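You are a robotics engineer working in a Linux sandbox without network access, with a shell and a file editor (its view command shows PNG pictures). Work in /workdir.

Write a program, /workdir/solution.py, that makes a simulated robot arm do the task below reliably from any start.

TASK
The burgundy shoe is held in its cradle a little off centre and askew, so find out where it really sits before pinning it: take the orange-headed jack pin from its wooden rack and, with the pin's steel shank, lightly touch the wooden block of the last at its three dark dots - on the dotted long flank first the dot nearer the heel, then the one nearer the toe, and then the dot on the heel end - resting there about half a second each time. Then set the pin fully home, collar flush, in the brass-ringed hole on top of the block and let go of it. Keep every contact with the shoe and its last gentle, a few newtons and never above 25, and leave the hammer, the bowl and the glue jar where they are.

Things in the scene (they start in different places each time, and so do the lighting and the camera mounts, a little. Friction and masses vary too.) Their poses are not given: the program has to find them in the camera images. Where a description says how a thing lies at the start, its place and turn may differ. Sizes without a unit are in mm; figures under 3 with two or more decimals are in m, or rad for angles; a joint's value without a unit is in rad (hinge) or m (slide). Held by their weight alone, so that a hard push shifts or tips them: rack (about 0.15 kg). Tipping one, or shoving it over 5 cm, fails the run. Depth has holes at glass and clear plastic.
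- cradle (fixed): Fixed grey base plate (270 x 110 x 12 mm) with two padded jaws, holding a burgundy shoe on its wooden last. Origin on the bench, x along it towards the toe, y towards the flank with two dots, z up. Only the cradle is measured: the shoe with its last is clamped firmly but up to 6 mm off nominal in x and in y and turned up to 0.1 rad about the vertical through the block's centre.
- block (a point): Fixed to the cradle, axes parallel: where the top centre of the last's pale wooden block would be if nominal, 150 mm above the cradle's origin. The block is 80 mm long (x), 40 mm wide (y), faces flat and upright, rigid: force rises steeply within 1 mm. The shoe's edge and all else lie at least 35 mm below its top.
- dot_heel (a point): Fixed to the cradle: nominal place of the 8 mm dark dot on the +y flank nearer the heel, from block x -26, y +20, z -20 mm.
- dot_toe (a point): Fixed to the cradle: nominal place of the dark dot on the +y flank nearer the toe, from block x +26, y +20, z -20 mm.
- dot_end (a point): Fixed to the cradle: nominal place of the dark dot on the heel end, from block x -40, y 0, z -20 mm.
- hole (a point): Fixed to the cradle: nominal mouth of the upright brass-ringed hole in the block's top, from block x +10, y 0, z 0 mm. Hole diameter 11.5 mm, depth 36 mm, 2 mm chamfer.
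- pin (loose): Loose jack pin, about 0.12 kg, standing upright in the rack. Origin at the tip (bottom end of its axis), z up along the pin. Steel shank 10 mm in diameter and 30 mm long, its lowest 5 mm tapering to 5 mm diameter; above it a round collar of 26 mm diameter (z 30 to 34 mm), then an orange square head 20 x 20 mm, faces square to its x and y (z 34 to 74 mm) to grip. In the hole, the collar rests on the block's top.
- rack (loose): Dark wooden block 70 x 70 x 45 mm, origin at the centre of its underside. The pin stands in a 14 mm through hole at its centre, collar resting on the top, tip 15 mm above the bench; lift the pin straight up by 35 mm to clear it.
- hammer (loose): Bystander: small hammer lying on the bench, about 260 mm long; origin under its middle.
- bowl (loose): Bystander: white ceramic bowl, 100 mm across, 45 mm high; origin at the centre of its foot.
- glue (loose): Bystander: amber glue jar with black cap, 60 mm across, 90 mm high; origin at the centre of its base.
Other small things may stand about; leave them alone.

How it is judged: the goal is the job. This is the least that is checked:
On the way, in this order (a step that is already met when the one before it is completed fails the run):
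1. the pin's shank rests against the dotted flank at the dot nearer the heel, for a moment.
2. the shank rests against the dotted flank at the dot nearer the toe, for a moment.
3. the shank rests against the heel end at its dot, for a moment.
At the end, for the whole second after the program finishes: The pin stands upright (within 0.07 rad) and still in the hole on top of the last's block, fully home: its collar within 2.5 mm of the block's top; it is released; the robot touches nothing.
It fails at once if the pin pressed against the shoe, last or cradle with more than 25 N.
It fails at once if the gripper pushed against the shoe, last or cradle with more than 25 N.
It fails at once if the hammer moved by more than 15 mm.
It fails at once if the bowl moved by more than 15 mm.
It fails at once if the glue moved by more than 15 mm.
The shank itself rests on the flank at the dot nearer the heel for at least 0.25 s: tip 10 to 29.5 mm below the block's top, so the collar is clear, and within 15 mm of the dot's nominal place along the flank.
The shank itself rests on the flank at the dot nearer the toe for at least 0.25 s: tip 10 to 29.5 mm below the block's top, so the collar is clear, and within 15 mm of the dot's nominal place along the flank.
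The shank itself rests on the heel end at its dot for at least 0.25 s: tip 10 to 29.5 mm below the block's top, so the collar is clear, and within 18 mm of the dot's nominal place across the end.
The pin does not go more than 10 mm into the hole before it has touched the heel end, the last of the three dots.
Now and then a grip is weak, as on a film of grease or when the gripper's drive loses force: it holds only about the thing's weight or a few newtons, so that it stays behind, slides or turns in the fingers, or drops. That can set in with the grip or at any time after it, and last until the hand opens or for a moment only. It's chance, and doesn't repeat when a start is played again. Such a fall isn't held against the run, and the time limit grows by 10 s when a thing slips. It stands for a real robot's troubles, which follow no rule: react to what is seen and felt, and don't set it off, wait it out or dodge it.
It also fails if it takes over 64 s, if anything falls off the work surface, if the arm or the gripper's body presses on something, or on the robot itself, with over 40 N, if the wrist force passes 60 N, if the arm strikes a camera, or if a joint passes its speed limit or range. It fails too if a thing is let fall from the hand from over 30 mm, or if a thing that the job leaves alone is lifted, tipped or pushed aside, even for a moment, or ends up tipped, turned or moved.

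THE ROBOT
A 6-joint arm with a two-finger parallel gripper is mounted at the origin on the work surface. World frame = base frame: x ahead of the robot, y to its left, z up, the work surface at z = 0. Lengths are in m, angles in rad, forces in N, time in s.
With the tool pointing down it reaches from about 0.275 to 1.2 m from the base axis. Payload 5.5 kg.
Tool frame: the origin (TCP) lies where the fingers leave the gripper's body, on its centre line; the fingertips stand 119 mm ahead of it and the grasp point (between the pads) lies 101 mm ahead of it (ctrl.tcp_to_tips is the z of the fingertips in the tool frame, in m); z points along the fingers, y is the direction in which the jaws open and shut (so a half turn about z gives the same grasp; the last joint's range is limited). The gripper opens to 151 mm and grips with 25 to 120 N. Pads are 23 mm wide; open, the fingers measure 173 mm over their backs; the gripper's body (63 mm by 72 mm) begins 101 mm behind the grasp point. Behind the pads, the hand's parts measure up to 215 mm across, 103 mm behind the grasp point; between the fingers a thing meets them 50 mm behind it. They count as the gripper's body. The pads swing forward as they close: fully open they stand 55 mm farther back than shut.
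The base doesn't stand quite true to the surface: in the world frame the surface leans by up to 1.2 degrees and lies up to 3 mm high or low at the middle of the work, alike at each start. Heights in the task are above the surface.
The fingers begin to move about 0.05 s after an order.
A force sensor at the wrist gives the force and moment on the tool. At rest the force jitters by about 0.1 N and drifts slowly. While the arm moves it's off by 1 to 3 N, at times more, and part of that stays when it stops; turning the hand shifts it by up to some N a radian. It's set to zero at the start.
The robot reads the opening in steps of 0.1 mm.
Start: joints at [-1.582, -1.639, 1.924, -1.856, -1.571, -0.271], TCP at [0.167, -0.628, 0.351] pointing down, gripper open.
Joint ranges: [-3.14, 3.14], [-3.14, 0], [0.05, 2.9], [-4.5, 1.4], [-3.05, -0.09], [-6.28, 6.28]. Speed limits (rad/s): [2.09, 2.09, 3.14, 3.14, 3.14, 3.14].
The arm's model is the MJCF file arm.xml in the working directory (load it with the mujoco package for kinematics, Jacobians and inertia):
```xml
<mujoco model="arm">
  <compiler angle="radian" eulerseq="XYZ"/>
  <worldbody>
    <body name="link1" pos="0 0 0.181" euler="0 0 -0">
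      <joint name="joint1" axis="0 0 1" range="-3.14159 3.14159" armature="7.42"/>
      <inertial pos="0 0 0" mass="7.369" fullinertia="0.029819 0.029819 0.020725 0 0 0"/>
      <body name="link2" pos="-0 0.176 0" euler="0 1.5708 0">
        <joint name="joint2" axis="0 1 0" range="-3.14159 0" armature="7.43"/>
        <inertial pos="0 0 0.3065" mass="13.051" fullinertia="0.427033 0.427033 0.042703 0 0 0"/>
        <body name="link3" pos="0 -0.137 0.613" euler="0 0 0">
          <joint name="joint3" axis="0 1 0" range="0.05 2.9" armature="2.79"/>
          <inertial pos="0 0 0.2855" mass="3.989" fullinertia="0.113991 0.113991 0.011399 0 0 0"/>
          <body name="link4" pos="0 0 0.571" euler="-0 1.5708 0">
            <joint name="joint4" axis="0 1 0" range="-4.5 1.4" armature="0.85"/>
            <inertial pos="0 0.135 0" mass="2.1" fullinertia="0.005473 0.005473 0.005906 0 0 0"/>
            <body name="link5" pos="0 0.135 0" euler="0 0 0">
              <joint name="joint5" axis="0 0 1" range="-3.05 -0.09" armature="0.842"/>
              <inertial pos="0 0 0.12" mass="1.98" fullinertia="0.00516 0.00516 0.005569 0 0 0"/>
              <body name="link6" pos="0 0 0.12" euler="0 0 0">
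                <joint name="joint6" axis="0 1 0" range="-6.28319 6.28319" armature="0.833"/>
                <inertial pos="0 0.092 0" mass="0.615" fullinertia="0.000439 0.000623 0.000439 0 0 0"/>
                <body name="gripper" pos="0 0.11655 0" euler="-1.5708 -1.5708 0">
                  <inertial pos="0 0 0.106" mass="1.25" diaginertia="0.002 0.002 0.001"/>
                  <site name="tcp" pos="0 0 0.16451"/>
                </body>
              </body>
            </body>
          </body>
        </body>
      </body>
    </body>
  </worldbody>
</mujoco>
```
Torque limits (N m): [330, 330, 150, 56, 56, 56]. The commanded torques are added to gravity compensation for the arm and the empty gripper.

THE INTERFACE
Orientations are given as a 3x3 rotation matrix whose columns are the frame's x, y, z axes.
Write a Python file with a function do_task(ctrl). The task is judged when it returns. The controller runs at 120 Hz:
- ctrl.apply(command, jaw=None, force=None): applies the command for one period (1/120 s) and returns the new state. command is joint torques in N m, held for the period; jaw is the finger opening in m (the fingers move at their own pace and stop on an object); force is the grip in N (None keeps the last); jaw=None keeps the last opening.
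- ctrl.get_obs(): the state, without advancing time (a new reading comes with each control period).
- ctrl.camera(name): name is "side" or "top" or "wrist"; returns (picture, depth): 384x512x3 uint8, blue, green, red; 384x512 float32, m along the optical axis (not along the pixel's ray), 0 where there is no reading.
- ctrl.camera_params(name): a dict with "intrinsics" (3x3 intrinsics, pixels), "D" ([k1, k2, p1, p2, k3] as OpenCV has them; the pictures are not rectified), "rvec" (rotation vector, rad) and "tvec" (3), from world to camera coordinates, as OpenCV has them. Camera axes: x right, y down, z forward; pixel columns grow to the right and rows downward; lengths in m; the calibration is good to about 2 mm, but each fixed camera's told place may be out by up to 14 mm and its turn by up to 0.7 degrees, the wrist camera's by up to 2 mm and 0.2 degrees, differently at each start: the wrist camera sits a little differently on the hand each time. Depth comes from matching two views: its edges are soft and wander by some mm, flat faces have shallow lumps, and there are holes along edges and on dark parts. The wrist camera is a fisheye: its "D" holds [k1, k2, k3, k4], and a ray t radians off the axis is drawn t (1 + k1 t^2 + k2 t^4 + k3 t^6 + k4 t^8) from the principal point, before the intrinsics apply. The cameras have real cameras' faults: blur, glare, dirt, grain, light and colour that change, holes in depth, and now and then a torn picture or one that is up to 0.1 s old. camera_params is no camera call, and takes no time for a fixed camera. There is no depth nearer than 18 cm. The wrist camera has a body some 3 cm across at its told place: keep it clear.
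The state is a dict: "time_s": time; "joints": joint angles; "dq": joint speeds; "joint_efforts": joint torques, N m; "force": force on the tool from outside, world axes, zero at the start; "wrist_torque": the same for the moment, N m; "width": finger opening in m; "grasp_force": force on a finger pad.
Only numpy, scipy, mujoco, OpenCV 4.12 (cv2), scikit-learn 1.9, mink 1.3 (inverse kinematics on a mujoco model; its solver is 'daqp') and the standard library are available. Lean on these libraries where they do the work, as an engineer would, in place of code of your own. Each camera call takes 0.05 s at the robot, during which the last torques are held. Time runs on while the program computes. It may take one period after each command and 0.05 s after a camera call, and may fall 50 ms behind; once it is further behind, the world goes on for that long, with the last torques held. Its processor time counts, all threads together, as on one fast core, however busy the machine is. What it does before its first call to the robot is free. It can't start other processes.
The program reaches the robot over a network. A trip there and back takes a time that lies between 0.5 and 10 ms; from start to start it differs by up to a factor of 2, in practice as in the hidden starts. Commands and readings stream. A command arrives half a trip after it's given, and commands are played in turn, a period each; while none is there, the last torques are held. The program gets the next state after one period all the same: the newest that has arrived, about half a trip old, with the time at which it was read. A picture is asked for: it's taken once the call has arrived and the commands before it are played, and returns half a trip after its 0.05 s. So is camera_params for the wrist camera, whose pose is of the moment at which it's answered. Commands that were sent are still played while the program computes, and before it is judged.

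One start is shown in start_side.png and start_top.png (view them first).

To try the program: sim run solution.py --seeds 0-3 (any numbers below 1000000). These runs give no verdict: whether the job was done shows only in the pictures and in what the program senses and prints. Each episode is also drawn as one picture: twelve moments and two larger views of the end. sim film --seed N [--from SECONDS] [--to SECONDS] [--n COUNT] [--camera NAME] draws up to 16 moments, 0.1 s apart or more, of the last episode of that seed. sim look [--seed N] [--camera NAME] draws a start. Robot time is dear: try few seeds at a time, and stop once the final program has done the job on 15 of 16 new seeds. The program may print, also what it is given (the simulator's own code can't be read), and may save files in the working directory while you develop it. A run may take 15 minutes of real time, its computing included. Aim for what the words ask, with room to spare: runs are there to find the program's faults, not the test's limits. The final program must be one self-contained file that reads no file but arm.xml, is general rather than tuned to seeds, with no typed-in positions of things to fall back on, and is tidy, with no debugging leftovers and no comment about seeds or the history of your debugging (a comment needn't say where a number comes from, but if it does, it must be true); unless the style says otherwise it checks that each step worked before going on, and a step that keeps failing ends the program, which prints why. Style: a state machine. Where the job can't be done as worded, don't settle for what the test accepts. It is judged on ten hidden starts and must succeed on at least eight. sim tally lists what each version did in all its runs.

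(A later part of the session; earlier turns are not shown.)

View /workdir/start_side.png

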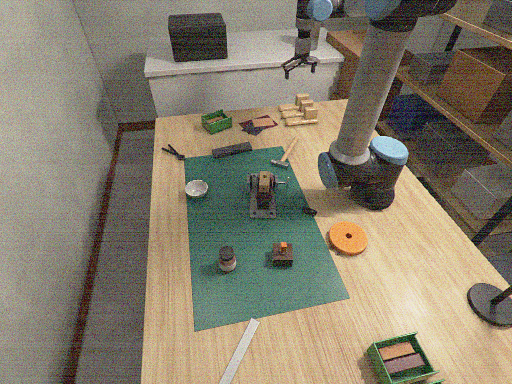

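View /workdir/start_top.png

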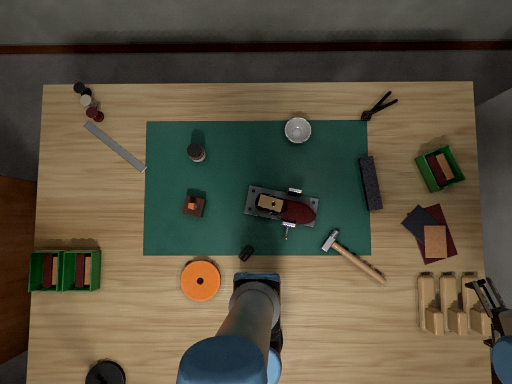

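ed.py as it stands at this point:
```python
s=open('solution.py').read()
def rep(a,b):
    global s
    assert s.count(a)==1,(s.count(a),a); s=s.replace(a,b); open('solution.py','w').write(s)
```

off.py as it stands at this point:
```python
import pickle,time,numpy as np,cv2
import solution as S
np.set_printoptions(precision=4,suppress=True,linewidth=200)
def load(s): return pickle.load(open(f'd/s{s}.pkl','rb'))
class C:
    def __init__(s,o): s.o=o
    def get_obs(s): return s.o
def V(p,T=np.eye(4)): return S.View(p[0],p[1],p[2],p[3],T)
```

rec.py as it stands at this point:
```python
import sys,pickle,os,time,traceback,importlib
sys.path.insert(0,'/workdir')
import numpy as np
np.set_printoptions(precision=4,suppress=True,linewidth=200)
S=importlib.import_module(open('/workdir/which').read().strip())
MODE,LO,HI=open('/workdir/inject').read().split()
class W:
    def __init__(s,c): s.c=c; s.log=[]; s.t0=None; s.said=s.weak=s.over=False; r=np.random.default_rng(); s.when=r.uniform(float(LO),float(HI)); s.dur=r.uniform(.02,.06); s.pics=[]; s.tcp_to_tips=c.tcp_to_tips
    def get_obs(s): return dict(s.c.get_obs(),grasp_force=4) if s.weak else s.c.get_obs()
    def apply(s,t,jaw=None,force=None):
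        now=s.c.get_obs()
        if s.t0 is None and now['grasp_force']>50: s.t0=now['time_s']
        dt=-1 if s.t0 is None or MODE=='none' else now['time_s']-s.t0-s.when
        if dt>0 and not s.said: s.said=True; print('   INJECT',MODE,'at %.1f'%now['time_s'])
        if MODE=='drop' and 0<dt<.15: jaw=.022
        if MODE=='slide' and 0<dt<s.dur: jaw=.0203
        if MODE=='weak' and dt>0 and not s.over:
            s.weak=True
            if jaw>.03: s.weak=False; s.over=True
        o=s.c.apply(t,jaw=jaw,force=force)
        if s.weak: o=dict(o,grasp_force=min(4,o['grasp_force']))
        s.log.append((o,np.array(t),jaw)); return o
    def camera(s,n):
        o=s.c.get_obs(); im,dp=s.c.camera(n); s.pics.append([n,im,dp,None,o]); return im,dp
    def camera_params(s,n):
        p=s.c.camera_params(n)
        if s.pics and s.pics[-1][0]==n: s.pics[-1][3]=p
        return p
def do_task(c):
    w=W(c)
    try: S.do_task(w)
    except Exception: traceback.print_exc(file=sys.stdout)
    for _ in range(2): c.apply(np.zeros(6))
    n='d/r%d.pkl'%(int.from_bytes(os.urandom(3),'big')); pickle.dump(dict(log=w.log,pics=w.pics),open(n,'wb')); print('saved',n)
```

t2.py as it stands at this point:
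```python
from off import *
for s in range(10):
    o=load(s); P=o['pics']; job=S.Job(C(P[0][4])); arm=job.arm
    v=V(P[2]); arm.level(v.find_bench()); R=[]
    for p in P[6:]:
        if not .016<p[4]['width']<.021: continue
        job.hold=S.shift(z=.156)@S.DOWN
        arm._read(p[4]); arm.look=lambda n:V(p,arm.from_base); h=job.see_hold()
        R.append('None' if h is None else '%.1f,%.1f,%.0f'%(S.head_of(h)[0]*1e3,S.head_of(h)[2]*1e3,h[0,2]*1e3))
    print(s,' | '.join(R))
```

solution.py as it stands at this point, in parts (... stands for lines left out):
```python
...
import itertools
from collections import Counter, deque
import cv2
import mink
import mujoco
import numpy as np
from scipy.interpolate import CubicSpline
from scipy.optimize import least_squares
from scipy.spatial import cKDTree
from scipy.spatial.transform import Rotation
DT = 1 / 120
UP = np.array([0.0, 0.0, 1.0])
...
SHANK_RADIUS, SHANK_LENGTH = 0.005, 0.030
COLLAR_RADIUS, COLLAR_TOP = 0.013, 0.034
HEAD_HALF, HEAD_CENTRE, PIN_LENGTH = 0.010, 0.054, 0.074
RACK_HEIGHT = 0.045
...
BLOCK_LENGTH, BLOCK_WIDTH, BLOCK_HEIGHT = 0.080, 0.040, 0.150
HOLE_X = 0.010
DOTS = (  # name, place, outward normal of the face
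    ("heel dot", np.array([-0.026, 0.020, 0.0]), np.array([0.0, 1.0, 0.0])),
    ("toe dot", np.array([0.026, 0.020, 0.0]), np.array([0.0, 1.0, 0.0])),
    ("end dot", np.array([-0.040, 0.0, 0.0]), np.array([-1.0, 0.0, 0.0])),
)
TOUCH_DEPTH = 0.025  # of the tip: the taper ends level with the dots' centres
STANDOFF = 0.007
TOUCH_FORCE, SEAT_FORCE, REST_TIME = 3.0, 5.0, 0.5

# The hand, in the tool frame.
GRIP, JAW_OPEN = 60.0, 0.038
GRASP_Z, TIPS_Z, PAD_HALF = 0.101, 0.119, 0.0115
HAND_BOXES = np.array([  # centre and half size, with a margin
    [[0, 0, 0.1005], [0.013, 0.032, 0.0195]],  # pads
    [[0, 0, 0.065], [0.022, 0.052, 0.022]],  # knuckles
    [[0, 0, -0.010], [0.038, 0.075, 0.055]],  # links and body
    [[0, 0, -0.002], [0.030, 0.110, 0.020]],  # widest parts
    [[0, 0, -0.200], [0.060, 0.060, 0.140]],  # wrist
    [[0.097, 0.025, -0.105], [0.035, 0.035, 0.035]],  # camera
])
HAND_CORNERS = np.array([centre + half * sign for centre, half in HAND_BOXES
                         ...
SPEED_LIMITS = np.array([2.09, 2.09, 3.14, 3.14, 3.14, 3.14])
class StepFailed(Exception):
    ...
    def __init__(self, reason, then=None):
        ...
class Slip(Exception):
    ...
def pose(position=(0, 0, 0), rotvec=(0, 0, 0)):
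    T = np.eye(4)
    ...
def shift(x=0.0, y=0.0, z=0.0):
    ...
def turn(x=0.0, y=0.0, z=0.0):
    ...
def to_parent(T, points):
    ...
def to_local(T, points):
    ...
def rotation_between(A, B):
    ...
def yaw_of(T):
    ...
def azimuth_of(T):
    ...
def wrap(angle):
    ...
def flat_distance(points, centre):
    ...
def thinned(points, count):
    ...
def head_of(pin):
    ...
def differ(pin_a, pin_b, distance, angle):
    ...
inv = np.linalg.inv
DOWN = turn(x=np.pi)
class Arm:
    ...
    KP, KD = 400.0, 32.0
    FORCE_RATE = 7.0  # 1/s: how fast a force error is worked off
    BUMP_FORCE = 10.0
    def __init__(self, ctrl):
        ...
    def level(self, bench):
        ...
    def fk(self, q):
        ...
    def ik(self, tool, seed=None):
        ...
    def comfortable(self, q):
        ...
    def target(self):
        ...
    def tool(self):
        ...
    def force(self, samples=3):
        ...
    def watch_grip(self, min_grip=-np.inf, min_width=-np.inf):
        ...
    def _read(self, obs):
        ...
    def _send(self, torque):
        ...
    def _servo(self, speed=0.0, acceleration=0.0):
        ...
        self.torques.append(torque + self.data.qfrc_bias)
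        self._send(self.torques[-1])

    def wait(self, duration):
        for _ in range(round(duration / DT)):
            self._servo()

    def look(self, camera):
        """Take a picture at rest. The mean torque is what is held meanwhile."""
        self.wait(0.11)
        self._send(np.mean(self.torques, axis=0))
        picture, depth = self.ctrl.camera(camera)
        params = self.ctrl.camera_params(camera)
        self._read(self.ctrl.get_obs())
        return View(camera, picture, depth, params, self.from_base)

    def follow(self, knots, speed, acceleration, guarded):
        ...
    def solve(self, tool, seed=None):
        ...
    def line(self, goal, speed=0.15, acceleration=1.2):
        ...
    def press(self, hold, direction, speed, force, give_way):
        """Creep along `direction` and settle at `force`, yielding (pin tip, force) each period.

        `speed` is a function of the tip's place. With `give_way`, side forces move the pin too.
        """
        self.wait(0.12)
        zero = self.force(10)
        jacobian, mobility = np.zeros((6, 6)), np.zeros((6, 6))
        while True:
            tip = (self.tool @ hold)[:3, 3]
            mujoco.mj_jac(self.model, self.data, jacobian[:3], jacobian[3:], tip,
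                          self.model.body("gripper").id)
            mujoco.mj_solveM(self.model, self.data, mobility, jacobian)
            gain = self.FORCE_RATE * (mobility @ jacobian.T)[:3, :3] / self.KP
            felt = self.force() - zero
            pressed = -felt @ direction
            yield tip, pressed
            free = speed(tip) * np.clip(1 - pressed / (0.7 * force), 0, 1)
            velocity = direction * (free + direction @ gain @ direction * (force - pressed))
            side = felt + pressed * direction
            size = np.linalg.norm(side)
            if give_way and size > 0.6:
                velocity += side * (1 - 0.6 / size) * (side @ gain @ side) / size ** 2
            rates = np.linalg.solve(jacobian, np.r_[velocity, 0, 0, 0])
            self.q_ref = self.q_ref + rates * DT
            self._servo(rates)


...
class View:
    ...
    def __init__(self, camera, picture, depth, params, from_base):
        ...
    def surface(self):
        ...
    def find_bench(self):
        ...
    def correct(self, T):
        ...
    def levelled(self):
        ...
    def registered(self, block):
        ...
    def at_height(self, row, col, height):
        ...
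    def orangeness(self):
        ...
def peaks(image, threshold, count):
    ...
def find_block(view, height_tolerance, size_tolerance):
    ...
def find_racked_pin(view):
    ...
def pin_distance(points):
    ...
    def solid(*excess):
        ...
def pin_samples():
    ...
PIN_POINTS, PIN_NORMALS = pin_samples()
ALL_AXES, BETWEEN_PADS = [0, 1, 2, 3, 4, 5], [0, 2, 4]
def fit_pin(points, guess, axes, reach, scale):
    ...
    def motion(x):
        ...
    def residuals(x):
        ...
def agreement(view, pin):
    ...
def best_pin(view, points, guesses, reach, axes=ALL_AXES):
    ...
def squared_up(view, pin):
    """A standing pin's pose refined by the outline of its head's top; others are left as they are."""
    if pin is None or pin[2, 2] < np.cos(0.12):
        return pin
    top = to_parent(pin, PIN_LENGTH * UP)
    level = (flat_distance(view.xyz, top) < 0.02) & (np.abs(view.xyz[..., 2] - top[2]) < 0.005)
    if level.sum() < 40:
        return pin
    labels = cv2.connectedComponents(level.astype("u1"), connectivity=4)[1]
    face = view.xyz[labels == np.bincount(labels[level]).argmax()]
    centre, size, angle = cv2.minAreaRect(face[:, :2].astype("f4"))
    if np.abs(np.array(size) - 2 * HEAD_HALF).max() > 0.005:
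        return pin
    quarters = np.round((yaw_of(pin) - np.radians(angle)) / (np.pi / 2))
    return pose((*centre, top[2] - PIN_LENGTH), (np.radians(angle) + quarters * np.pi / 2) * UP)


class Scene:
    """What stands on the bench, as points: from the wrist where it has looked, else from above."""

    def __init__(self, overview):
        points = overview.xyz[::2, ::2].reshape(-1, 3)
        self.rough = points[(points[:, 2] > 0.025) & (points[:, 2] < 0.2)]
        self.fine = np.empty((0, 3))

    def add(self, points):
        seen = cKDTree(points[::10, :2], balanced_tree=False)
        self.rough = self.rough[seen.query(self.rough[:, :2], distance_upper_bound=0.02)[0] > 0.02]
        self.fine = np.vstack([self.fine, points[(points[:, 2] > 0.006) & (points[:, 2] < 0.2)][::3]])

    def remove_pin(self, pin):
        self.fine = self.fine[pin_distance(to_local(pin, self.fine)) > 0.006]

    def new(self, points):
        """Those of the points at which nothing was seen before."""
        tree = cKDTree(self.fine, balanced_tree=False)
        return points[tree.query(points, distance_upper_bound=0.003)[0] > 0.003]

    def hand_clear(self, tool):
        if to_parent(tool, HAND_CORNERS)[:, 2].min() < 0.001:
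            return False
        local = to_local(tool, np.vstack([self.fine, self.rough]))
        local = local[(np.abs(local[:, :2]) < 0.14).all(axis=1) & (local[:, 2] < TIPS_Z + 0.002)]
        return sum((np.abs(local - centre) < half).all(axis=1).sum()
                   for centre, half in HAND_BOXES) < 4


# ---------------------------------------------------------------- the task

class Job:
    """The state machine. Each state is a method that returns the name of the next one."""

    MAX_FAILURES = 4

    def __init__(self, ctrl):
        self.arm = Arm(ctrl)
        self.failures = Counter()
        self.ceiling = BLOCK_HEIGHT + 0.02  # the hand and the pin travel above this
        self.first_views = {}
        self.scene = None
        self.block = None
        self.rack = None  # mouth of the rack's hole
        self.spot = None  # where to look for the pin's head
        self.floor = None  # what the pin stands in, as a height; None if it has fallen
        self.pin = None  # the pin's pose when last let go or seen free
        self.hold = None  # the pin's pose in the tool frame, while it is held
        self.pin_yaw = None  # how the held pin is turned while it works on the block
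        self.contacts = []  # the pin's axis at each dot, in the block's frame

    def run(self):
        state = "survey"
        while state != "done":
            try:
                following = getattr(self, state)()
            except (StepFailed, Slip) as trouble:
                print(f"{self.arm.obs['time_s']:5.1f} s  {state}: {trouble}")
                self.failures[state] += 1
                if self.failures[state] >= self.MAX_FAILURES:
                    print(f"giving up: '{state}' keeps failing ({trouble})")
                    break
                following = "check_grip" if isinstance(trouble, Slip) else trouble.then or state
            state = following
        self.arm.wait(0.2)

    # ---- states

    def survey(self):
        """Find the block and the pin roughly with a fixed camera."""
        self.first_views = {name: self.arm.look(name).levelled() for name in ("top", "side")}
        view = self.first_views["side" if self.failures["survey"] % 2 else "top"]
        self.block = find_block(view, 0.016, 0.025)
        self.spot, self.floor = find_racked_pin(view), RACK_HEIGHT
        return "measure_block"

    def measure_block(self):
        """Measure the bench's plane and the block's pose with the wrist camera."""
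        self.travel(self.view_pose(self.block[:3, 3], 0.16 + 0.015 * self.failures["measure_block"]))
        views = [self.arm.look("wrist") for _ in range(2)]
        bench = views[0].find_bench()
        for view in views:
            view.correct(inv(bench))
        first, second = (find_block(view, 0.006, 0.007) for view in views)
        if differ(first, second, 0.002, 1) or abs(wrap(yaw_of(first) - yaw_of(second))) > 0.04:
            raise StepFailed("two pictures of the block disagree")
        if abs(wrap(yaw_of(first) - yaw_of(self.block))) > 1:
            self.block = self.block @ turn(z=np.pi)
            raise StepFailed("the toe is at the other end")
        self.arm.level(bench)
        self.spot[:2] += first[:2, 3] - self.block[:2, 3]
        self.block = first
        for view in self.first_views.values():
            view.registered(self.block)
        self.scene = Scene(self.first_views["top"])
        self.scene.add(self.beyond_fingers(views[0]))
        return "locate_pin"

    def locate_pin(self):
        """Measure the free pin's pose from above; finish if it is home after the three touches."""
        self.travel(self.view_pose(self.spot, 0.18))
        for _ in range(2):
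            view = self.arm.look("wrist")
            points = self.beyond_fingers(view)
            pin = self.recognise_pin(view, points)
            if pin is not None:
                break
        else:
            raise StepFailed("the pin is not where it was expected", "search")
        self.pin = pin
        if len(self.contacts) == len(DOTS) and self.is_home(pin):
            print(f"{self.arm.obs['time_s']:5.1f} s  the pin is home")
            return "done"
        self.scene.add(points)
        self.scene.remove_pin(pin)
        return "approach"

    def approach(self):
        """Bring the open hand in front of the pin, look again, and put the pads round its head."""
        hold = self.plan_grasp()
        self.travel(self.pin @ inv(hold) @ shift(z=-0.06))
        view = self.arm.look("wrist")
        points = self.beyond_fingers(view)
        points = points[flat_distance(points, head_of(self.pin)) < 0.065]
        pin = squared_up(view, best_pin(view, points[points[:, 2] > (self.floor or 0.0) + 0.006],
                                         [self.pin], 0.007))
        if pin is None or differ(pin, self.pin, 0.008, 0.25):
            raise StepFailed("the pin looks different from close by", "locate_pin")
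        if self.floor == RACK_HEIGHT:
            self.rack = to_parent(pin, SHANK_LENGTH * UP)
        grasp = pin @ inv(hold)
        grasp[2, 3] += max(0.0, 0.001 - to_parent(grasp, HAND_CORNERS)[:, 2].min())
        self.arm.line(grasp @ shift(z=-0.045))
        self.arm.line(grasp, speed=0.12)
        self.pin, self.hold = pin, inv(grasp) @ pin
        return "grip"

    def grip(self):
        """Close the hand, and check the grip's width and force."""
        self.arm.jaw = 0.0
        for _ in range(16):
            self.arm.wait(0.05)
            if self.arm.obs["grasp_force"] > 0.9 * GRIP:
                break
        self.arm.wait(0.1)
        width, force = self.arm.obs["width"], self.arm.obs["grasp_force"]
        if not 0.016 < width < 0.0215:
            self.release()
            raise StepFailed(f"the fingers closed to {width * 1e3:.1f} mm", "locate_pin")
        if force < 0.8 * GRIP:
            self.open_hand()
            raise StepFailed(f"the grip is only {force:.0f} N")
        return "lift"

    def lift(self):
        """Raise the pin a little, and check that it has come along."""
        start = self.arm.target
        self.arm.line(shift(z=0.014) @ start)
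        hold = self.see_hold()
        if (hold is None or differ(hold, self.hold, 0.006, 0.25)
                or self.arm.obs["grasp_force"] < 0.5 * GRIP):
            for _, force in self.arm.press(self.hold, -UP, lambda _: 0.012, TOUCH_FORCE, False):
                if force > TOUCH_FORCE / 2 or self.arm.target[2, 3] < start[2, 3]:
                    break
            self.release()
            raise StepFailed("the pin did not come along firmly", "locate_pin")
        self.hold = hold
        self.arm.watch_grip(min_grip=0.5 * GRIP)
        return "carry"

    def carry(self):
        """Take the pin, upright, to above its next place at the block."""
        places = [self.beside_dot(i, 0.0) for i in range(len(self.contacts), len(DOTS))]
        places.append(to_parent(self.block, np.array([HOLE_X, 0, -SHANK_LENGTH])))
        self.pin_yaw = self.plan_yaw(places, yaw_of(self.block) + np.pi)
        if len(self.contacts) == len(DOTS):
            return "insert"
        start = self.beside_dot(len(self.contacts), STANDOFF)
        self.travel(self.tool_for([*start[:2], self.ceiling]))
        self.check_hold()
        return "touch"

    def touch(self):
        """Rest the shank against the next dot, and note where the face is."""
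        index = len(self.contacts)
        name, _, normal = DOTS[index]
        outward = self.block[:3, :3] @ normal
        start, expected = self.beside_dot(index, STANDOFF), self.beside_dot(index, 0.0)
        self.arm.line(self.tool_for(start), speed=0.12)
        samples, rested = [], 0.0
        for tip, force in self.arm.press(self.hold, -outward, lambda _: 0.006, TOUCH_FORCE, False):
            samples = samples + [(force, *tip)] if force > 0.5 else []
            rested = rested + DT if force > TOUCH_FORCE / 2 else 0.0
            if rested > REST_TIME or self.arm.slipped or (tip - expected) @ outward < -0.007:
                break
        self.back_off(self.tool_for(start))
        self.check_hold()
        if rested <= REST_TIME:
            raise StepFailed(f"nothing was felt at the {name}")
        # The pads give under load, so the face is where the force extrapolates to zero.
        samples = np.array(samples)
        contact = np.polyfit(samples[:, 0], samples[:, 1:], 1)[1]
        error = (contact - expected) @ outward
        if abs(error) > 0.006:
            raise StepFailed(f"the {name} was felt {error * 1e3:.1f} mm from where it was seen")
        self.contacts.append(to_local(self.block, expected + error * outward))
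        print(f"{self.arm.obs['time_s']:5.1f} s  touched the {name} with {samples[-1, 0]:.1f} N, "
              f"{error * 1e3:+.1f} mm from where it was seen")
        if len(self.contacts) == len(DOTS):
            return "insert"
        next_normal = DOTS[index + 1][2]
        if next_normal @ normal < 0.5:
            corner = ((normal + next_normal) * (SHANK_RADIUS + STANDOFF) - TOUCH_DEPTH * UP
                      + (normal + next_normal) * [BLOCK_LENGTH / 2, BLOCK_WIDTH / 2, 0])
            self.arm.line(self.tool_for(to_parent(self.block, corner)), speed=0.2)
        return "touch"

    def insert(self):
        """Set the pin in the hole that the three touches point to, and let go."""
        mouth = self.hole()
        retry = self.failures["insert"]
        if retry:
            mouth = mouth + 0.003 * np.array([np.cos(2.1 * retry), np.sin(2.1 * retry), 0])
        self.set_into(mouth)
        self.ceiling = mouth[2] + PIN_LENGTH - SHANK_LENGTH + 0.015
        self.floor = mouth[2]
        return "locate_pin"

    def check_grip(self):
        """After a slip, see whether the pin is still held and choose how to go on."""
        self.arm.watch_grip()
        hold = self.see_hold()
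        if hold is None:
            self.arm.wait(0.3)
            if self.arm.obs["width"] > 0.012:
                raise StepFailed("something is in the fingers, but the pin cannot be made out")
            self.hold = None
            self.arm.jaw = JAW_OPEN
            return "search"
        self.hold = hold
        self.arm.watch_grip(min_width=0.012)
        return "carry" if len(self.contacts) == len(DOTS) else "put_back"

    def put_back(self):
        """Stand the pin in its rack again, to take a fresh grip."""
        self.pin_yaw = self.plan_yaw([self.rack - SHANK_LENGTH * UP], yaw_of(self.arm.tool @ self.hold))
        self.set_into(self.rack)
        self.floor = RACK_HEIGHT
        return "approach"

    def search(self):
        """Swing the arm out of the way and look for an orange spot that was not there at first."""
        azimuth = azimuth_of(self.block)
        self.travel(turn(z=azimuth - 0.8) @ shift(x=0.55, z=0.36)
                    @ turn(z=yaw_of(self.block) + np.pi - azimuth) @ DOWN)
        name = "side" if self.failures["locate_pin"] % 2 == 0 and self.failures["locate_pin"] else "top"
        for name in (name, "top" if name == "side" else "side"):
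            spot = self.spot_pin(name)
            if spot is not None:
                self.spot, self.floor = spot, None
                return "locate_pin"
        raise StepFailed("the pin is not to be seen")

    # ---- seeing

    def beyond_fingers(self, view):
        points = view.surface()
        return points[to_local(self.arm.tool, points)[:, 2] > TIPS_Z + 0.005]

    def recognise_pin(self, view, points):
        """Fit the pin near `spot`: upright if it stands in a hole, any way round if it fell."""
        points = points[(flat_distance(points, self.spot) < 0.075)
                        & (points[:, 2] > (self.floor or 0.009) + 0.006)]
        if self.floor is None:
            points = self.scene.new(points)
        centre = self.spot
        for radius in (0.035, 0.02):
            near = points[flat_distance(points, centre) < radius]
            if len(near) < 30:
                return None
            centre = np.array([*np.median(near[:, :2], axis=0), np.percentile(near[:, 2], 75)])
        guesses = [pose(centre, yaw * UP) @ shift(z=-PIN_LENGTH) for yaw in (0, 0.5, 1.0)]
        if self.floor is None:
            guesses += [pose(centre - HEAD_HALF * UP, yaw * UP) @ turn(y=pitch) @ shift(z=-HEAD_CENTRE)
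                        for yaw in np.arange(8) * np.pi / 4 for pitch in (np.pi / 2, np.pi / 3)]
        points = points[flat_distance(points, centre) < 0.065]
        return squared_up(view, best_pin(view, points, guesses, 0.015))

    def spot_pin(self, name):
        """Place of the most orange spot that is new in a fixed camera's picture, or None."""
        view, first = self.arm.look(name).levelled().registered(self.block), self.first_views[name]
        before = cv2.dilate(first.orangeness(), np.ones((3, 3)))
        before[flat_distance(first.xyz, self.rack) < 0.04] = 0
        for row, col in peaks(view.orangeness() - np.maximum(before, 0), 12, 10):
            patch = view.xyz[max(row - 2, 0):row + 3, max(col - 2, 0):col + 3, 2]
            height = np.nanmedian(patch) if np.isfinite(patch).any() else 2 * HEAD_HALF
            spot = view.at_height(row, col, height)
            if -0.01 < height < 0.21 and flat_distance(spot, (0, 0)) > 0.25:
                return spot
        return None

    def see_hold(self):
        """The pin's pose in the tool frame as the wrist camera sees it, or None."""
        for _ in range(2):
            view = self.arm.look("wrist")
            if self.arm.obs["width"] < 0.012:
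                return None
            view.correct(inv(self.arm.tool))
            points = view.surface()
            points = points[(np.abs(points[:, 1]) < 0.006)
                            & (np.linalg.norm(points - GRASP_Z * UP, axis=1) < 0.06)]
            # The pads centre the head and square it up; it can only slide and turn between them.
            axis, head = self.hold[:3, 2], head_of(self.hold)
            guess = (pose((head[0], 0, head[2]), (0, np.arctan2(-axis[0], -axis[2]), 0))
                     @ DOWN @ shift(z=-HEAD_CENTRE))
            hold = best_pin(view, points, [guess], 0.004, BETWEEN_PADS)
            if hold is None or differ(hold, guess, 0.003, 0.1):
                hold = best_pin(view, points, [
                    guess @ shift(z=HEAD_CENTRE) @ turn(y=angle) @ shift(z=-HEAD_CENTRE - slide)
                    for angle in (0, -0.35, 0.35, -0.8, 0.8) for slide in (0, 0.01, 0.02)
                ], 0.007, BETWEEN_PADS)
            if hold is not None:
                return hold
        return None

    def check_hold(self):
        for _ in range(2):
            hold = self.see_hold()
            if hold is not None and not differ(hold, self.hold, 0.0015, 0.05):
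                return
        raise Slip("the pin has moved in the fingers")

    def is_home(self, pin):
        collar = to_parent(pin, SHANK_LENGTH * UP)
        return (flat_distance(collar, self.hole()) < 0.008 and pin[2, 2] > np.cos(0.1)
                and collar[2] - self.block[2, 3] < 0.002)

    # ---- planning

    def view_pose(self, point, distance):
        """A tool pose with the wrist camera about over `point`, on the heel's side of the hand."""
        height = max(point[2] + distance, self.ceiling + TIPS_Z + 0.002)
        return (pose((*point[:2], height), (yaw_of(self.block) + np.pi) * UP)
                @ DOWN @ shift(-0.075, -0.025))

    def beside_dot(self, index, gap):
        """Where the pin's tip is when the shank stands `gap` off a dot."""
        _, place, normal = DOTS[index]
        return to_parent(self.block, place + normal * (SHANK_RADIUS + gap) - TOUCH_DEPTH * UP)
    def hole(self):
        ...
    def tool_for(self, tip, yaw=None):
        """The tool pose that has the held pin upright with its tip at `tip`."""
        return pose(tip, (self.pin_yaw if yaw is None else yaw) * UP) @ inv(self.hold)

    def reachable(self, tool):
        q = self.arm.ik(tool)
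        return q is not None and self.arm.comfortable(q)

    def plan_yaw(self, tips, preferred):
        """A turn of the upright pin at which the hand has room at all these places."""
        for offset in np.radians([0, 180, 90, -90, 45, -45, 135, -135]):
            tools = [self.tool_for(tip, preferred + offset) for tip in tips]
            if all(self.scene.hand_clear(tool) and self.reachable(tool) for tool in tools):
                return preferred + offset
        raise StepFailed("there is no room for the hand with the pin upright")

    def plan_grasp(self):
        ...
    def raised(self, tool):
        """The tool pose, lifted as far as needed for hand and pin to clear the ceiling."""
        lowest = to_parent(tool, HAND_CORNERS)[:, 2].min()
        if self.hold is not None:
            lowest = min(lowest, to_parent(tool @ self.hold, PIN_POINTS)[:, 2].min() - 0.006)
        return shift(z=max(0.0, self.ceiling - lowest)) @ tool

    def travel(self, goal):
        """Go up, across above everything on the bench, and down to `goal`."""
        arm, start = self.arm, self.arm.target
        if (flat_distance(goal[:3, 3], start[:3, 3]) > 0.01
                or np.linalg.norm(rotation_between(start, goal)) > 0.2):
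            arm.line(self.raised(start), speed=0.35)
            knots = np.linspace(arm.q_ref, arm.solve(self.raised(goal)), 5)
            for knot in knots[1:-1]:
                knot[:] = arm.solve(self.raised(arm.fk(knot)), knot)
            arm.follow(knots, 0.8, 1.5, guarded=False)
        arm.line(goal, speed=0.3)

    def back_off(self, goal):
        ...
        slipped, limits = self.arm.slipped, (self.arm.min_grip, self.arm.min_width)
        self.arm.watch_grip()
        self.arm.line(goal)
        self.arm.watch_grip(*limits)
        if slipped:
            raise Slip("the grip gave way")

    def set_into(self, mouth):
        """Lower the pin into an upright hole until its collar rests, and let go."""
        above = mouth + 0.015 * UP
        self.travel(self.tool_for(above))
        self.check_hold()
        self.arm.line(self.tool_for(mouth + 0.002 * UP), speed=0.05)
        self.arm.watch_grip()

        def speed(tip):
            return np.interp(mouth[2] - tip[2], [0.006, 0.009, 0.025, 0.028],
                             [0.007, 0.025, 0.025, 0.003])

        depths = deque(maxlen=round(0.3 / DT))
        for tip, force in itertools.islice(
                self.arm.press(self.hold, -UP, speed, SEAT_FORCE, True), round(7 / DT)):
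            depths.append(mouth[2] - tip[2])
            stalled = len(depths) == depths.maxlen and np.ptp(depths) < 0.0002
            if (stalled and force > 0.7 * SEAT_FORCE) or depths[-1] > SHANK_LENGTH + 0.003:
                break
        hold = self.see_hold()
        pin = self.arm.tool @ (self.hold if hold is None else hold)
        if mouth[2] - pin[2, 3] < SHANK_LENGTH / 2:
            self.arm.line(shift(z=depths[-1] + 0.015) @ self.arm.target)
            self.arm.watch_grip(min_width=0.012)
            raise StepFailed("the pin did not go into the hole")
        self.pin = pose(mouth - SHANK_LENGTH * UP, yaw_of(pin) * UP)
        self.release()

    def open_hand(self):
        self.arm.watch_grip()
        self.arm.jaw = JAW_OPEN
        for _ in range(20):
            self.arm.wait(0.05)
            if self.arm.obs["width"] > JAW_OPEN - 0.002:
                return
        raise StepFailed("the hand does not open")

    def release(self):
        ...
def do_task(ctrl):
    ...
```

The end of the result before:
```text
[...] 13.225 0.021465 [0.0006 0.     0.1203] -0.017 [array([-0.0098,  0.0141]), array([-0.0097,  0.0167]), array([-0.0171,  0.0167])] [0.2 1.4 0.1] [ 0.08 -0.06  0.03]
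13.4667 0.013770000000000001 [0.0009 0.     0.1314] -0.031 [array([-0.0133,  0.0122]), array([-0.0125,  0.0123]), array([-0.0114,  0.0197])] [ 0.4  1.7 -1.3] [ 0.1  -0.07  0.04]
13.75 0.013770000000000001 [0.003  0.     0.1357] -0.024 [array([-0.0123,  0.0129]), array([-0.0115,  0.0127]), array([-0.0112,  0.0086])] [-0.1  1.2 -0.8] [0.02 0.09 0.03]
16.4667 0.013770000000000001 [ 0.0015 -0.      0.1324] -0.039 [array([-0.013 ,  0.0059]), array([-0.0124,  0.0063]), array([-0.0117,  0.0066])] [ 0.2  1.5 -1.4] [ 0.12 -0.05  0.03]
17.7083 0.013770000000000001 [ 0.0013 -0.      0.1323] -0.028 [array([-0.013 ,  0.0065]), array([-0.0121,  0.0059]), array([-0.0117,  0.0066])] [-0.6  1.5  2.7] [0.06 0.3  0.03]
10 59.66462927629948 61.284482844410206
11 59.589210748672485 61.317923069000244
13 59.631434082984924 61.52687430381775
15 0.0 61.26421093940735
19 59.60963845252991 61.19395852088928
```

```bash
cd /workdir; python - <<'E'
import re, ed
from ed import rep
def between(a,b,new):
    i=ed.s.index(a); j=ed.s.index(b,i); ed.s=ed.s[:i]+new+ed.s[j:]; open('solution.py','w').write(ed.s)
rep('''GRIP, JAW_OPEN = 60.0, 0.038
''','''GRIP, JAW_OPEN = 60.0, 0.038
WEAK_GRIP = 0.8 * GRIP
EMPTY_WIDTH, FULL_WIDTH = 0.004, 0.017  # the pads give: on the 20 mm head the opening reads 18 mm
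''')
rep('''    def look(self, camera):''','''    def meanwhile(self, items):
        """Hand out items to compute on, keeping the servo running in between."""
        for item in items:
            yield item
            self.wait(2 * DT)

    def look(self, camera):''')
rep('''            free = speed(tip) * np.clip(1 - pressed / (0.7 * force), 0, 1)
            velocity = direction * (free + direction @ gain @ direction * (force - pressed))
''','''            creep = speed(tip) * np.clip(1 - pressed / (0.6 * force), 0, 1)
            settle = direction @ gain @ direction * (force - pressed)
            velocity = direction * min(speed(tip), creep + settle)
''')
between('class Scene:','# ---------------------------------------------------------------- the task','''def voxels(points, size):
    """One of the points for each occupied cube of this size."""
    keys = np.floor(points / size).astype(np.int64) @ np.array([1 << 40, 1 << 20, 1])
    return points[np.unique(keys, return_index=True)[1]]


class Scene:
    """What stands on the bench, as points: from the wrist where it has looked, else from above."""

    def __init__(self, overview):
        points = overview.xyz[::2, ::2].reshape(-1, 3)
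        self.rough = points[(points[:, 2] > 0.025) & (points[:, 2] < 0.2)]
        self.fixed = self.latest = self.bare = np.empty((0, 3))

    def update(self, points, fixed, pin=None):
        """Take in a wrist view, less the pin. It is kept if `fixed`, else until the next one."""
        points = points[::2]
        seen = cKDTree(points[::8, :2], balanced_tree=False)
        self.rough = self.rough[seen.query(self.rough[:, :2], distance_upper_bound=0.02)[0] > 0.02]
        self.bare = voxels(np.vstack([self.bare, points[np.abs(points[:, 2]) < 0.003][::8]])
                           * [1, 1, 0], 0.025)
        self.latest = voxels(points[(points[:, 2] > 0.006) & (points[:, 2] < 0.2)], 0.0025)
        if fixed:
            self.fixed, self.latest = np.vstack([self.fixed, self.latest]), np.empty((0, 3))
        if pin is not None:
            self.fixed, self.latest = (cloud[pin_distance(to_local(pin, cloud)) > margin] for
                                       cloud, margin in ((self.fixed, 0.006 * fixed), (self.latest, 0.006)))
        self.obstacles = np.vstack([self.fixed, self.latest, self.rough])

    def new(self, points):
        """Those of the points at which nothing stood at first."""
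        tree = cKDTree(self.fixed, balanced_tree=False)
        return points[tree.query(points, distance_upper_bound=0.0035)[0] > 0.0035]

    def free_spots(self, near):
        """Bare places on the bench with room all round and within easy reach, nearest first."""
        room = cKDTree(self.obstacles[::3, :2], balanced_tree=False).query(self.bare[:, :2])[0]
        radius = flat_distance(self.bare, (0, 0))
        spots = self.bare[(room > 0.07) & (radius > 0.42) & (radius < 0.85)]
        return spots[np.argsort(flat_distance(spots, near))]

    def hand_clear(self, tool):
        if lowest_point(tool) < 0.001:
            return False
        local = to_local(tool, self.obstacles)
        local = local[(np.abs(local[:, 0]) < 0.14) & (np.abs(local[:, 1]) < 0.11)
                      & (local[:, 2] < TIPS_Z + 0.002)]
        return sum((np.abs(local - centre) < half).all(axis=1).sum()
                   for centre, half in HAND_BOXES) < 4


def lowest_point(tool, hold=None):
    """Height of the lowest part of the hand, and of the pin if it is held."""
    lowest = to_parent(tool, HAND_CORNERS)[:, 2].min()
    if hold is not None:
        lowest = min(lowest, to_parent(tool @ hold, PIN_POINTS)[:, 2].min() - 0.006)
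    return lowest


def grasp_pose(pin, spin, lean, on_shank):
    """The tool pose for a grasp with the pads clear of the collar.

    The jaws are turned by `spin` about the pin's axis; `lean` is the angle between hand and pin,
    zero when the hand comes from straight behind the head.
    """
    ahead, aside = (TIPS_Z - GRASP_Z) * np.cos(lean), PAD_HALF * abs(np.sin(lean))
    if on_shank:
        place = SHANK_LENGTH - 0.003 - aside - abs(ahead)
    else:
        place = max(COLLAR_TOP + 0.003 + aside + abs(ahead), HEAD_CENTRE)
    return pin @ turn(z=spin) @ shift(z=place) @ turn(y=lean) @ DOWN @ shift(z=-GRASP_Z)


''')
rep('''        self.pin_yaw = None ''','''        self.working_grasp = True  # False for a grasp that only serves to move the pin
        self.slips = 0  # since the hand last closed
        self.searches = 0
        self.pin_yaw = None ''')
rep('''            state = following
''','''            state = following
            self.arm.wait(3 * DT)
''')
rep("self.scene.add(self.beyond_fingers(views[0]))","self.scene.update(self.beyond_fingers(views[0]), fixed=True)")
rep('''        self.scene.add(points)
        self.scene.remove_pin(pin)
        return "approach"
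''','''        self.arm.wait(3 * DT)
        self.scene.update(points, fixed=self.rack is None, pin=pin)
        return "approach"
''')
rep('''        hold = self.plan_grasp()
''','''        hold, self.working_grasp = self.plan_grasp()
''')
rep("0.001 - to_parent(grasp, HAND_CORNERS)[:, 2].min())","0.001 - lowest_point(grasp))")
between('    def grip(self):','    def carry(self):','''    def grip(self):
        """Close the hand, and check the grip's width and force."""
        self.arm.jaw, self.slips = 0.0, 0
        for _ in range(16):
            self.arm.wait(0.05)
            if self.arm.obs["grasp_force"] > WEAK_GRIP:
                break
        self.arm.wait(0.1)
        width, force = self.arm.obs["width"], self.arm.obs["grasp_force"]
        if not (0.012 < width < 0.022 if self.working_grasp else width > EMPTY_WIDTH):
            self.release()
            raise StepFailed(f"the fingers closed to {width * 1e3:.1f} mm", "locate_pin")
        if force < WEAK_GRIP:
            self.open_hand()
            raise StepFailed(f"the grip is only {force:.0f} N")
        return "lift" if self.working_grasp else "lay_out"

    def lift(self):
        """Raise the pin a little, and check that it has come along."""
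        start = self.arm.target
        self.arm.line(shift(z=0.014) @ start)
        hold, force = self.see_hold(), self.arm.obs["grasp_force"]
        if hold is None or differ(hold, self.hold, 0.006, 0.25) or force < WEAK_GRIP:
            for _, pressed in self.arm.press(self.hold, -UP, lambda _: 0.012, TOUCH_FORCE, False):
                if pressed > TOUCH_FORCE / 2 or self.arm.target[2, 3] < start[2, 3]:
                    break
            self.release()
            raise StepFailed(f"the pin did not come along firmly (grip {force:.0f} N)", "approach")
        self.hold = hold
        self.arm.watch_grip(min_grip=WEAK_GRIP)
        return "carry"

''')
rep("lambda _: 0.006, TOUCH_FORCE","lambda _: 0.008, TOUCH_FORCE")
between('        retry = self.failures["insert"]','        self.set_into(mouth)','')
between('    def check_grip(self):','    # ---- seeing','''    def check_grip(self):
        """After a slip, see whether the pin is still held and choose how to go on."""
        self.arm.watch_grip()
        self.slips += 1
        hold = self.see_hold()
        if self.arm.obs["width"] < EMPTY_WIDTH:
            self.hold, self.spot = None, to_parent(self.arm.tool, GRASP_Z * UP)
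            self.arm.jaw = JAW_OPEN
            return "search"
        if hold is None:
            self.arm.wait(0.3)
            raise StepFailed("something is in the fingers, but the pin cannot be made out")
        self.hold = hold
        if (self.slips == 1 and self.arm.obs["grasp_force"] > WEAK_GRIP
                and self.arm.obs["width"] > FULL_WIDTH):
            self.arm.watch_grip(min_grip=WEAK_GRIP)
            return "carry"
        self.arm.watch_grip(min_width=EMPTY_WIDTH)
        return "carry" if len(self.contacts) == len(DOTS) else "put_back"

    def put_back(self):
        """Stand the pin in its rack again, to take a fresh grip."""
        self.pin_yaw = self.plan_yaw([self.rack - SHANK_LENGTH * UP],
                                     yaw_of(self.arm.target @ self.hold), otherwise="lay_out")
        self.set_into(self.rack)
        self.floor = RACK_HEIGHT
        return "approach"

    def lay_out(self):
        """Lay the pin on a free part of the bench, turned so that it can be grasped for the work."""
        goal = self.plan_lay_out()
        self.arm.watch_grip(min_width=EMPTY_WIDTH)
        self.travel(shift(z=0.02) @ goal)
        self.arm.watch_grip()
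        for _, force in self.arm.press(self.hold, -UP, lambda _: 0.015, TOUCH_FORCE, False):
            if force > TOUCH_FORCE / 2 or self.arm.target[2, 3] < goal[2, 3]:
                break
        self.pin, self.floor = self.arm.tool @ self.hold, None
        self.release()
        return "locate_pin"

    def search(self):
        """Swing the arm out of the way and look for an orange spot that was not there at first."""
        azimuth = azimuth_of(self.block)
        self.travel(turn(z=azimuth - 0.8) @ shift(x=0.55, z=0.36)
                    @ turn(z=yaw_of(self.block) + np.pi - azimuth) @ DOWN)
        self.searches += 1
        for name in ("top", "side") if self.searches % 2 else ("side", "top"):
            spot = self.spot_pin(name)
            if spot is not None:
                self.spot, self.floor = spot, None
                return "locate_pin"
        raise StepFailed("the pin is not to be seen")

''')
rep("best_pin(view, points, guesses, 0.015)","best_pin(view, points, self.arm.meanwhile(guesses), 0.015)")
rep('''        before[flat_distance(first.xyz, self.rack) < 0.04] = 0
        for row, col in peaks(view.orangeness() - np.maximum(before, 0), 12, 10):''','''        if self.rack is not None:
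            before[flat_distance(first.xyz, self.rack) < 0.04] = 0
        for row, col in peaks(view.orangeness() - 1.3 * np.maximum(before, 0), 10, 20):''')
rep("flat_distance(spot, (0, 0)) > 0.25:","flat_distance(spot, self.spot) < 0.4:")
between('    def see_hold(self):','    def is_home(','''    def see_hold(self):
        """The pin's pose in the tool frame as the wrist camera sees it, or None."""
        # The pads centre the head and square it up; it can only slide and turn between them.
        axis, head = self.hold[:3, 2], head_of(self.hold)
        last = pose((head[0], 0, head[2]), (0, np.arctan2(-axis[0], -axis[2]), 0)) @ DOWN
        stages = [([0], [0], 0.004), ([0], [-0.01, 0, 0.01, 0.02, 0.03], 0.007),
                  ([0, -0.35, 0.35, -0.7, 0.7, -1.1, 1.1], [0, 0.012, 0.024], 0.008)]
        for _ in range(2):
            view = self.arm.look("wrist")
            view.correct(inv(self.arm.tool))
            points = view.surface()
            points = points[(np.abs(points[:, 1]) < 0.006)
                            & (np.linalg.norm(points - GRASP_Z * UP, axis=1) < 0.08)]
            for angles, slides, reach in stages:
                if self.arm.obs["width"] < EMPTY_WIDTH:
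                    return None
                guesses = [last @ turn(y=angle) @ shift(z=-HEAD_CENTRE - slide)
                           for angle in angles for slide in slides]
                hold = best_pin(view, points, self.arm.meanwhile(guesses), reach, BETWEEN_PADS)
                if hold is not None and agreement(view, hold) > 0.7:
                    break
            if hold is not None:
                return hold
        return None

    def hold_changed(self):
        """Look at the held pin; if it has moved in the fingers, adopt its new pose and say so."""
        for _ in range(2):
            hold = self.see_hold()
            if hold is None:
                raise Slip("the pin is not seen in the fingers")
            if not differ(hold, self.hold, 0.0015, 0.05):
                return False
            if differ(hold, self.hold, 0.004, 0.12):
                break
        self.hold = hold
        return True

    def check_hold(self):
        if self.hold_changed() or self.arm.slipped:
            raise Slip("the pin has slipped in the fingers")

''')
between('    def plan_yaw(','    def travel(','''    def plan_yaw(self, tips, preferred, otherwise):
        """A turn of the upright pin at which the hand has room at all these places."""
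        for offset in self.arm.meanwhile(np.radians([0, 180, 90, -90, 45, -45, 135, -135])):
            tools = [self.tool_for(tip, preferred + offset) for tip in tips]
            if all(self.scene.hand_clear(tool) and self.reachable(tool) for tool in tools):
                return preferred + offset
        raise StepFailed("there is no room for the hand with the pin upright", otherwise)

    def find_grasp(self, pin, spins, leans, on_shank=False):
        """The clear grasp with the least lean and tilt, as the pin's pose in the tool frame."""
        options = []
        for spin, lean in itertools.product(spins, np.radians(leans)):
            tool = grasp_pose(pin, spin, lean, on_shank)
            tilt = np.arccos(np.clip(-tool[2, 2], -1, 1))
            twist = abs(wrap(yaw_of(tool) - yaw_of(self.block) - np.pi))
            if tilt < np.radians(55):
                options.append((lean ** 2 + 1.5 * tilt ** 2 + 0.02 * twist, tool))
        for _, tool in self.arm.meanwhile(sorted(options, key=lambda option: option[0])):
            least = max(0.0, 0.0011 - lowest_point(tool))
            for rise in np.arange(least, 0.0125 if on_shank else 0.0145, 0.003):
                grasp = shift(z=rise) @ tool
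                if self.scene.hand_clear(grasp):
                    if self.scene.hand_clear(grasp @ shift(z=-0.05)) and self.reachable(grasp):
                        return inv(grasp) @ pin
                    break
        return None

    def plan_grasp(self):
        """A grasp on the head that suits the work; failing that, any grasp to move the pin with."""
        faces = np.arange(4) * np.pi / 2
        hold = self.find_grasp(self.pin, faces, np.arange(-70, 71, 10))
        if hold is not None:
            return hold, True
        hold = self.find_grasp(self.pin, faces, np.outer([1, -1], [80, 90, 105, 120, 135]).ravel())
        if hold is None:
            level = np.arctan2(self.pin[2, 1], self.pin[2, 0])  # the spin with the jaws horizontal
            hold = self.find_grasp(self.pin, level + np.radians([0, -12, 12]),
                                   [75, 90, 105, 120], on_shank=True)
        if hold is None:
            raise StepFailed("there is no room to grasp the pin", "locate_pin")
        return hold, False

    def plan_lay_out(self):
        """A tool pose that has the held pin lying flat just above a free spot."""
        axis, head = self.hold[:3, 2], head_of(self.hold)
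        pitch = np.clip(np.arctan(axis[2] / (axis[0] or 1e-9)), -0.9, 0.9)
        flat = DOWN @ turn(y=pitch) @ shift(*-head)
        flat = shift(z=0.002 - lowest_point(flat, self.hold)) @ flat
        pointing = flat[:3, :3] @ axis
        for spot in self.scene.free_spots(self.arm.target[:3, 3])[:12]:
            for heading in self.arm.meanwhile([0, np.pi / 2, -np.pi / 2]):
                yaw = np.arctan2(spot[1], spot[0]) + heading - np.arctan2(pointing[1], pointing[0])
                tool = pose(spot, yaw * UP) @ flat
                later = pose(spot, yaw * UP) @ flat @ self.hold
                level = np.arctan2(later[2, 1], later[2, 0])
                if (self.scene.hand_clear(tool) and self.reachable(tool)
                        and self.find_grasp(later, [level, level + np.pi], [-55, 55]) is not None):
                    return tool
        raise StepFailed("there is no free place to lay the pin")

    # ---- moving

    def raised(self, tool):
        """The tool pose, lifted as far as needed for hand and pin to clear the ceiling."""
        return shift(z=max(0.0, self.ceiling - lowest_point(tool, self.hold))) @ tool

''')
rep("later = pose(spot, yaw * UP) @ flat @ self.hold","later = tool @ self.hold")
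rep("self.plan_yaw(places, yaw_of(self.block) + np.pi)",'self.plan_yaw(places, yaw_of(self.block) + np.pi, otherwise="lay_out")')
between('    def set_into(','    def open_hand(','''    def lower_into(self, mouth):
        """Lower the pin until it rests on something, and return the tip's depth below the mouth."""
        def speed(tip):
            return np.interp(mouth[2] - tip[2], [0.005, 0.008, 0.024, 0.028],
                             [0.008, 0.03, 0.03, 0.004])

        depths = deque(maxlen=round(0.3 / DT))
        for tip, force in itertools.islice(
                self.arm.press(self.hold, -UP, speed, SEAT_FORCE, True), round(6 / DT)):
            depths.append(mouth[2] - tip[2])
            stalled = len(depths) == depths.maxlen and np.ptp(depths) < 0.0002
            if (stalled and force > 0.7 * SEAT_FORCE) or depths[-1] > SHANK_LENGTH + 0.003:
                break
        return depths[-1]

    def set_into(self, mouth):
        """Put the pin into an upright hole until its collar rests, and let go."""
        tip = (self.arm.target @ self.hold)[:3, 3]
        if flat_distance(tip, mouth) > 0.004 or tip[2] > mouth[2] + 0.002:
            self.travel(self.tool_for(mouth + 0.015 * UP))
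            self.hold_changed()
            self.arm.line(self.tool_for(mouth + 0.0025 * UP), speed=0.06)
        self.arm.watch_grip()
        depth = self.lower_into(mouth)
        for aside in (shift(y=0.004), shift(y=-0.004), shift(x=0.004), shift(x=-0.004)):
            if depth > SHANK_LENGTH / 2:
                break
            self.arm.line(shift(z=max(depth, 0.0) + 0.0025) @ self.arm.target)
            place = pose(mouth + (0.0025 - min(depth, 0.0)) * UP, self.pin_yaw * UP) @ aside
            self.arm.line(self.tool_for(place[:3, 3]))
            depth = self.lower_into(mouth)
        hold = self.see_hold()
        self.hold = self.hold if hold is None else hold
        pin = self.arm.tool @ self.hold
        if mouth[2] - pin[2, 3] < SHANK_LENGTH / 2:
            self.arm.line(shift(z=mouth[2] + 0.015 - pin[2, 3]) @ self.arm.target)
            self.arm.watch_grip(min_width=EMPTY_WIDTH)
            raise StepFailed("the pin did not go into the hole")
        self.pin = pose(mouth - SHANK_LENGTH * UP, yaw_of(pin) * UP)
        self.release()

''')
s=open('rec.py').read()
s=s.replace("""    except Exception: traceback.print_exc(file=sys.stdout)
    for _ in range(2): c.apply(np.zeros(6))
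""","""    except BaseException: traceback.print_exc(file=sys.stdout)
""").replace("if MODE=='drop' and 0<dt<.15: jaw=.022","if MODE=='drop' and 0<dt<.25: jaw=.024").replace("s.dur=r.uniform(.02,.06)","s.dur=r.uniform(.04,.12)")
open('rec.py','w').write(s)
E
cat > t3.py <<'E'
from off import *
from scipy.spatial.transform import Rotation
class C2(C):
    def apply(s,*a,**k): return s.o
o=load(17); P=o['pics']; c=C2(P[0][4]); job=S.Job(c); arm=job.arm
arm.level(V(P[2]).find_bench())
def at(i):
    c.o=P[i][4]; arm._read(c.o); arm.q_ref=np.array(c.o['joints']); return V(P[i],arm.from_base)
v=at(2); job.block=S.find_block(v,.006,.007); job.first_views={n:V(P[i]).levelled().registered(job.block) for i,n in enumerate(('top','side'))}
job.scene=S.Scene(job.first_views['top']); t=time.time(); job.scene.update(job.beyond_fingers(v),True); print(time.time()-t)
job.spot=S.find_racked_pin(job.first_views['top']); job.floor=.045; v=at(4); pts=job.beyond_fingers(v); pin=job.recognise_pin(v,pts); t=time.time(); job.scene.update(pts,True,pin); print(time.time()-t)
job.rack=S.to_parent(pin,.03*S.UP); job.pin=pin; t=time.time(); print(job.plan_grasp(),time.time()-t)
arm.look=lambda n:V(P[10]); job.spot=job.block[:3,3]; job.spot=job.spot_pin('top'); job.floor=None; print(job.spot)
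for i in (11,12,14,16):
    v=at(i); pts=job.beyond_fingers(v); t=time.time(); pin=job.recognise_pin(v,pts); print(time.time()-t,None if pin is None else (S.to_local(job.block,S.head_of(pin)),pin[:3,2],pin[2,:2],S.agreement(v,pin)))
    if pin is None: continue
    job.scene.update(pts,False,pin); job.pin=pin; t=time.time()
    try:
        job.hold,w=job.plan_grasp(); print(job.hold,w,time.time()-t,len(job.scene.obstacles))
        g=job.plan_lay_out(); print(g,g@job.hold,time.time()-t)
    except S.StepFailed as e: print(e)
E
python t3.py; sed -i 's/class C:/class C:\n    def apply(s,*a,**k): return s.o/' off.py; sed -i 's/arm._read(p\[4\]);/arm.ctrl.o=p[4]; arm._read(p[4]);/' t2.py; python t2.py | head -6
```

```text
0.034705162048339844
0.014364004135131836
(array([[ 1.   ,  0.   ,  0.   ,  0.   ],
       [ 0.   , -1.   ,  0.   ,  0.   ],
       [ 0.   , -0.   , -1.   ,  0.156],
       [ 0.   ,  0.   ,  0.   ,  1.   ]]), True) 0.015137434005737305
[ 0.7343 -0.0909  0.0291]
0.6518898010253906 (array([ 0.0277,  0.0531, -0.1379]), array([ 0.0209, -0.0033,  0.9998]), array([-0.0211, -0.001 ]), np.float64(0.8799694822619437))
there is no room to grasp the pin
0.6703543663024902 (array([ 0.0294,  0.0519, -0.1384]), array([0.0212, 0.0503, 0.9985]), array([-0.014 , -0.0528]), np.float64(0.8400293469759892))
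there is no room to grasp the pin
0.009672880172729492 None
0.6236228942871094 (array([ 0.029 ,  0.0512, -0.1281]), array([-0.8214, -0.5689,  0.0399]), array([-0.9989,  0.0245]), np.float64(0.9135577271056483))
[[ 0.2587 -0.0064 -0.9659  0.0127]
 [ 0.0245  0.9997 -0.      0.    ]
 [ 0.9656 -0.0237  0.2588  0.1041]
 [ 0.      0.      0.      1.    ]] False 0.4547569751739502 20308
[[-0.9097  0.3363  0.2437  0.7071]
 [ 0.3248  0.9418 -0.087  -0.2525]
 [-0.2588  0.     -0.9659  0.122 ]
 [ 0.      0.      0.      1.    ]] [[ 0.0083  0.3362  0.9418  0.7209]
 [ 0.0231  0.9415 -0.3363 -0.2574]
 [-0.9997  0.0245  0.      0.0182]
 [ 0.      0.      0.      1.    ]] 0.49960899353027344
0 -1.0,103.4,-4 | -1.3,103.3,2 | -1.1,103.3,-5 | -1.0,103.3,-10 | -1.2,103.4,-2 | -0.9,103.3,-6 | -1.0,103.4,7 | -1.2,103.3,-1 | -1.1,103.3,-9
1 -0.1,102.0,-14 | 0.1,102.1,-5 | -0.2,102.1,-15 | -0.2,101.9,-0 | -0.0,102.1,-7 | -0.1,102.1,-0 | 0.1,102.0,-10 | -0.1,102.0,-1 | 0.1,102.2,-5
2 -0.4,102.0,2 | -0.4,101.9,12 | -0.4,102.0,5 | -0.4,101.8,7 | -0.3,102.0,0 | -0.2,101.9,5 | -0.3,102.0,10 | -0.4,101.9,21 | -0.5,102.0,15
3 -0.5,101.7,-3
4 0.2,102.3,7 | -0.2,102.9,6 | 0.1,102.3,6 | -0.1,103.0,11 | -0.1,115.6,-14 | 0.0,102.2,6 | -0.2,103.0,14
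5 0.2,102.1,20 | 0.2,102.6,15 | 0.5,102.3,32 | 0.4,102.8,19 | 0.4,102.2,37 | 0.3,102.5,30 | 0.4,102.3,21 | 0.4,102.9,23
```

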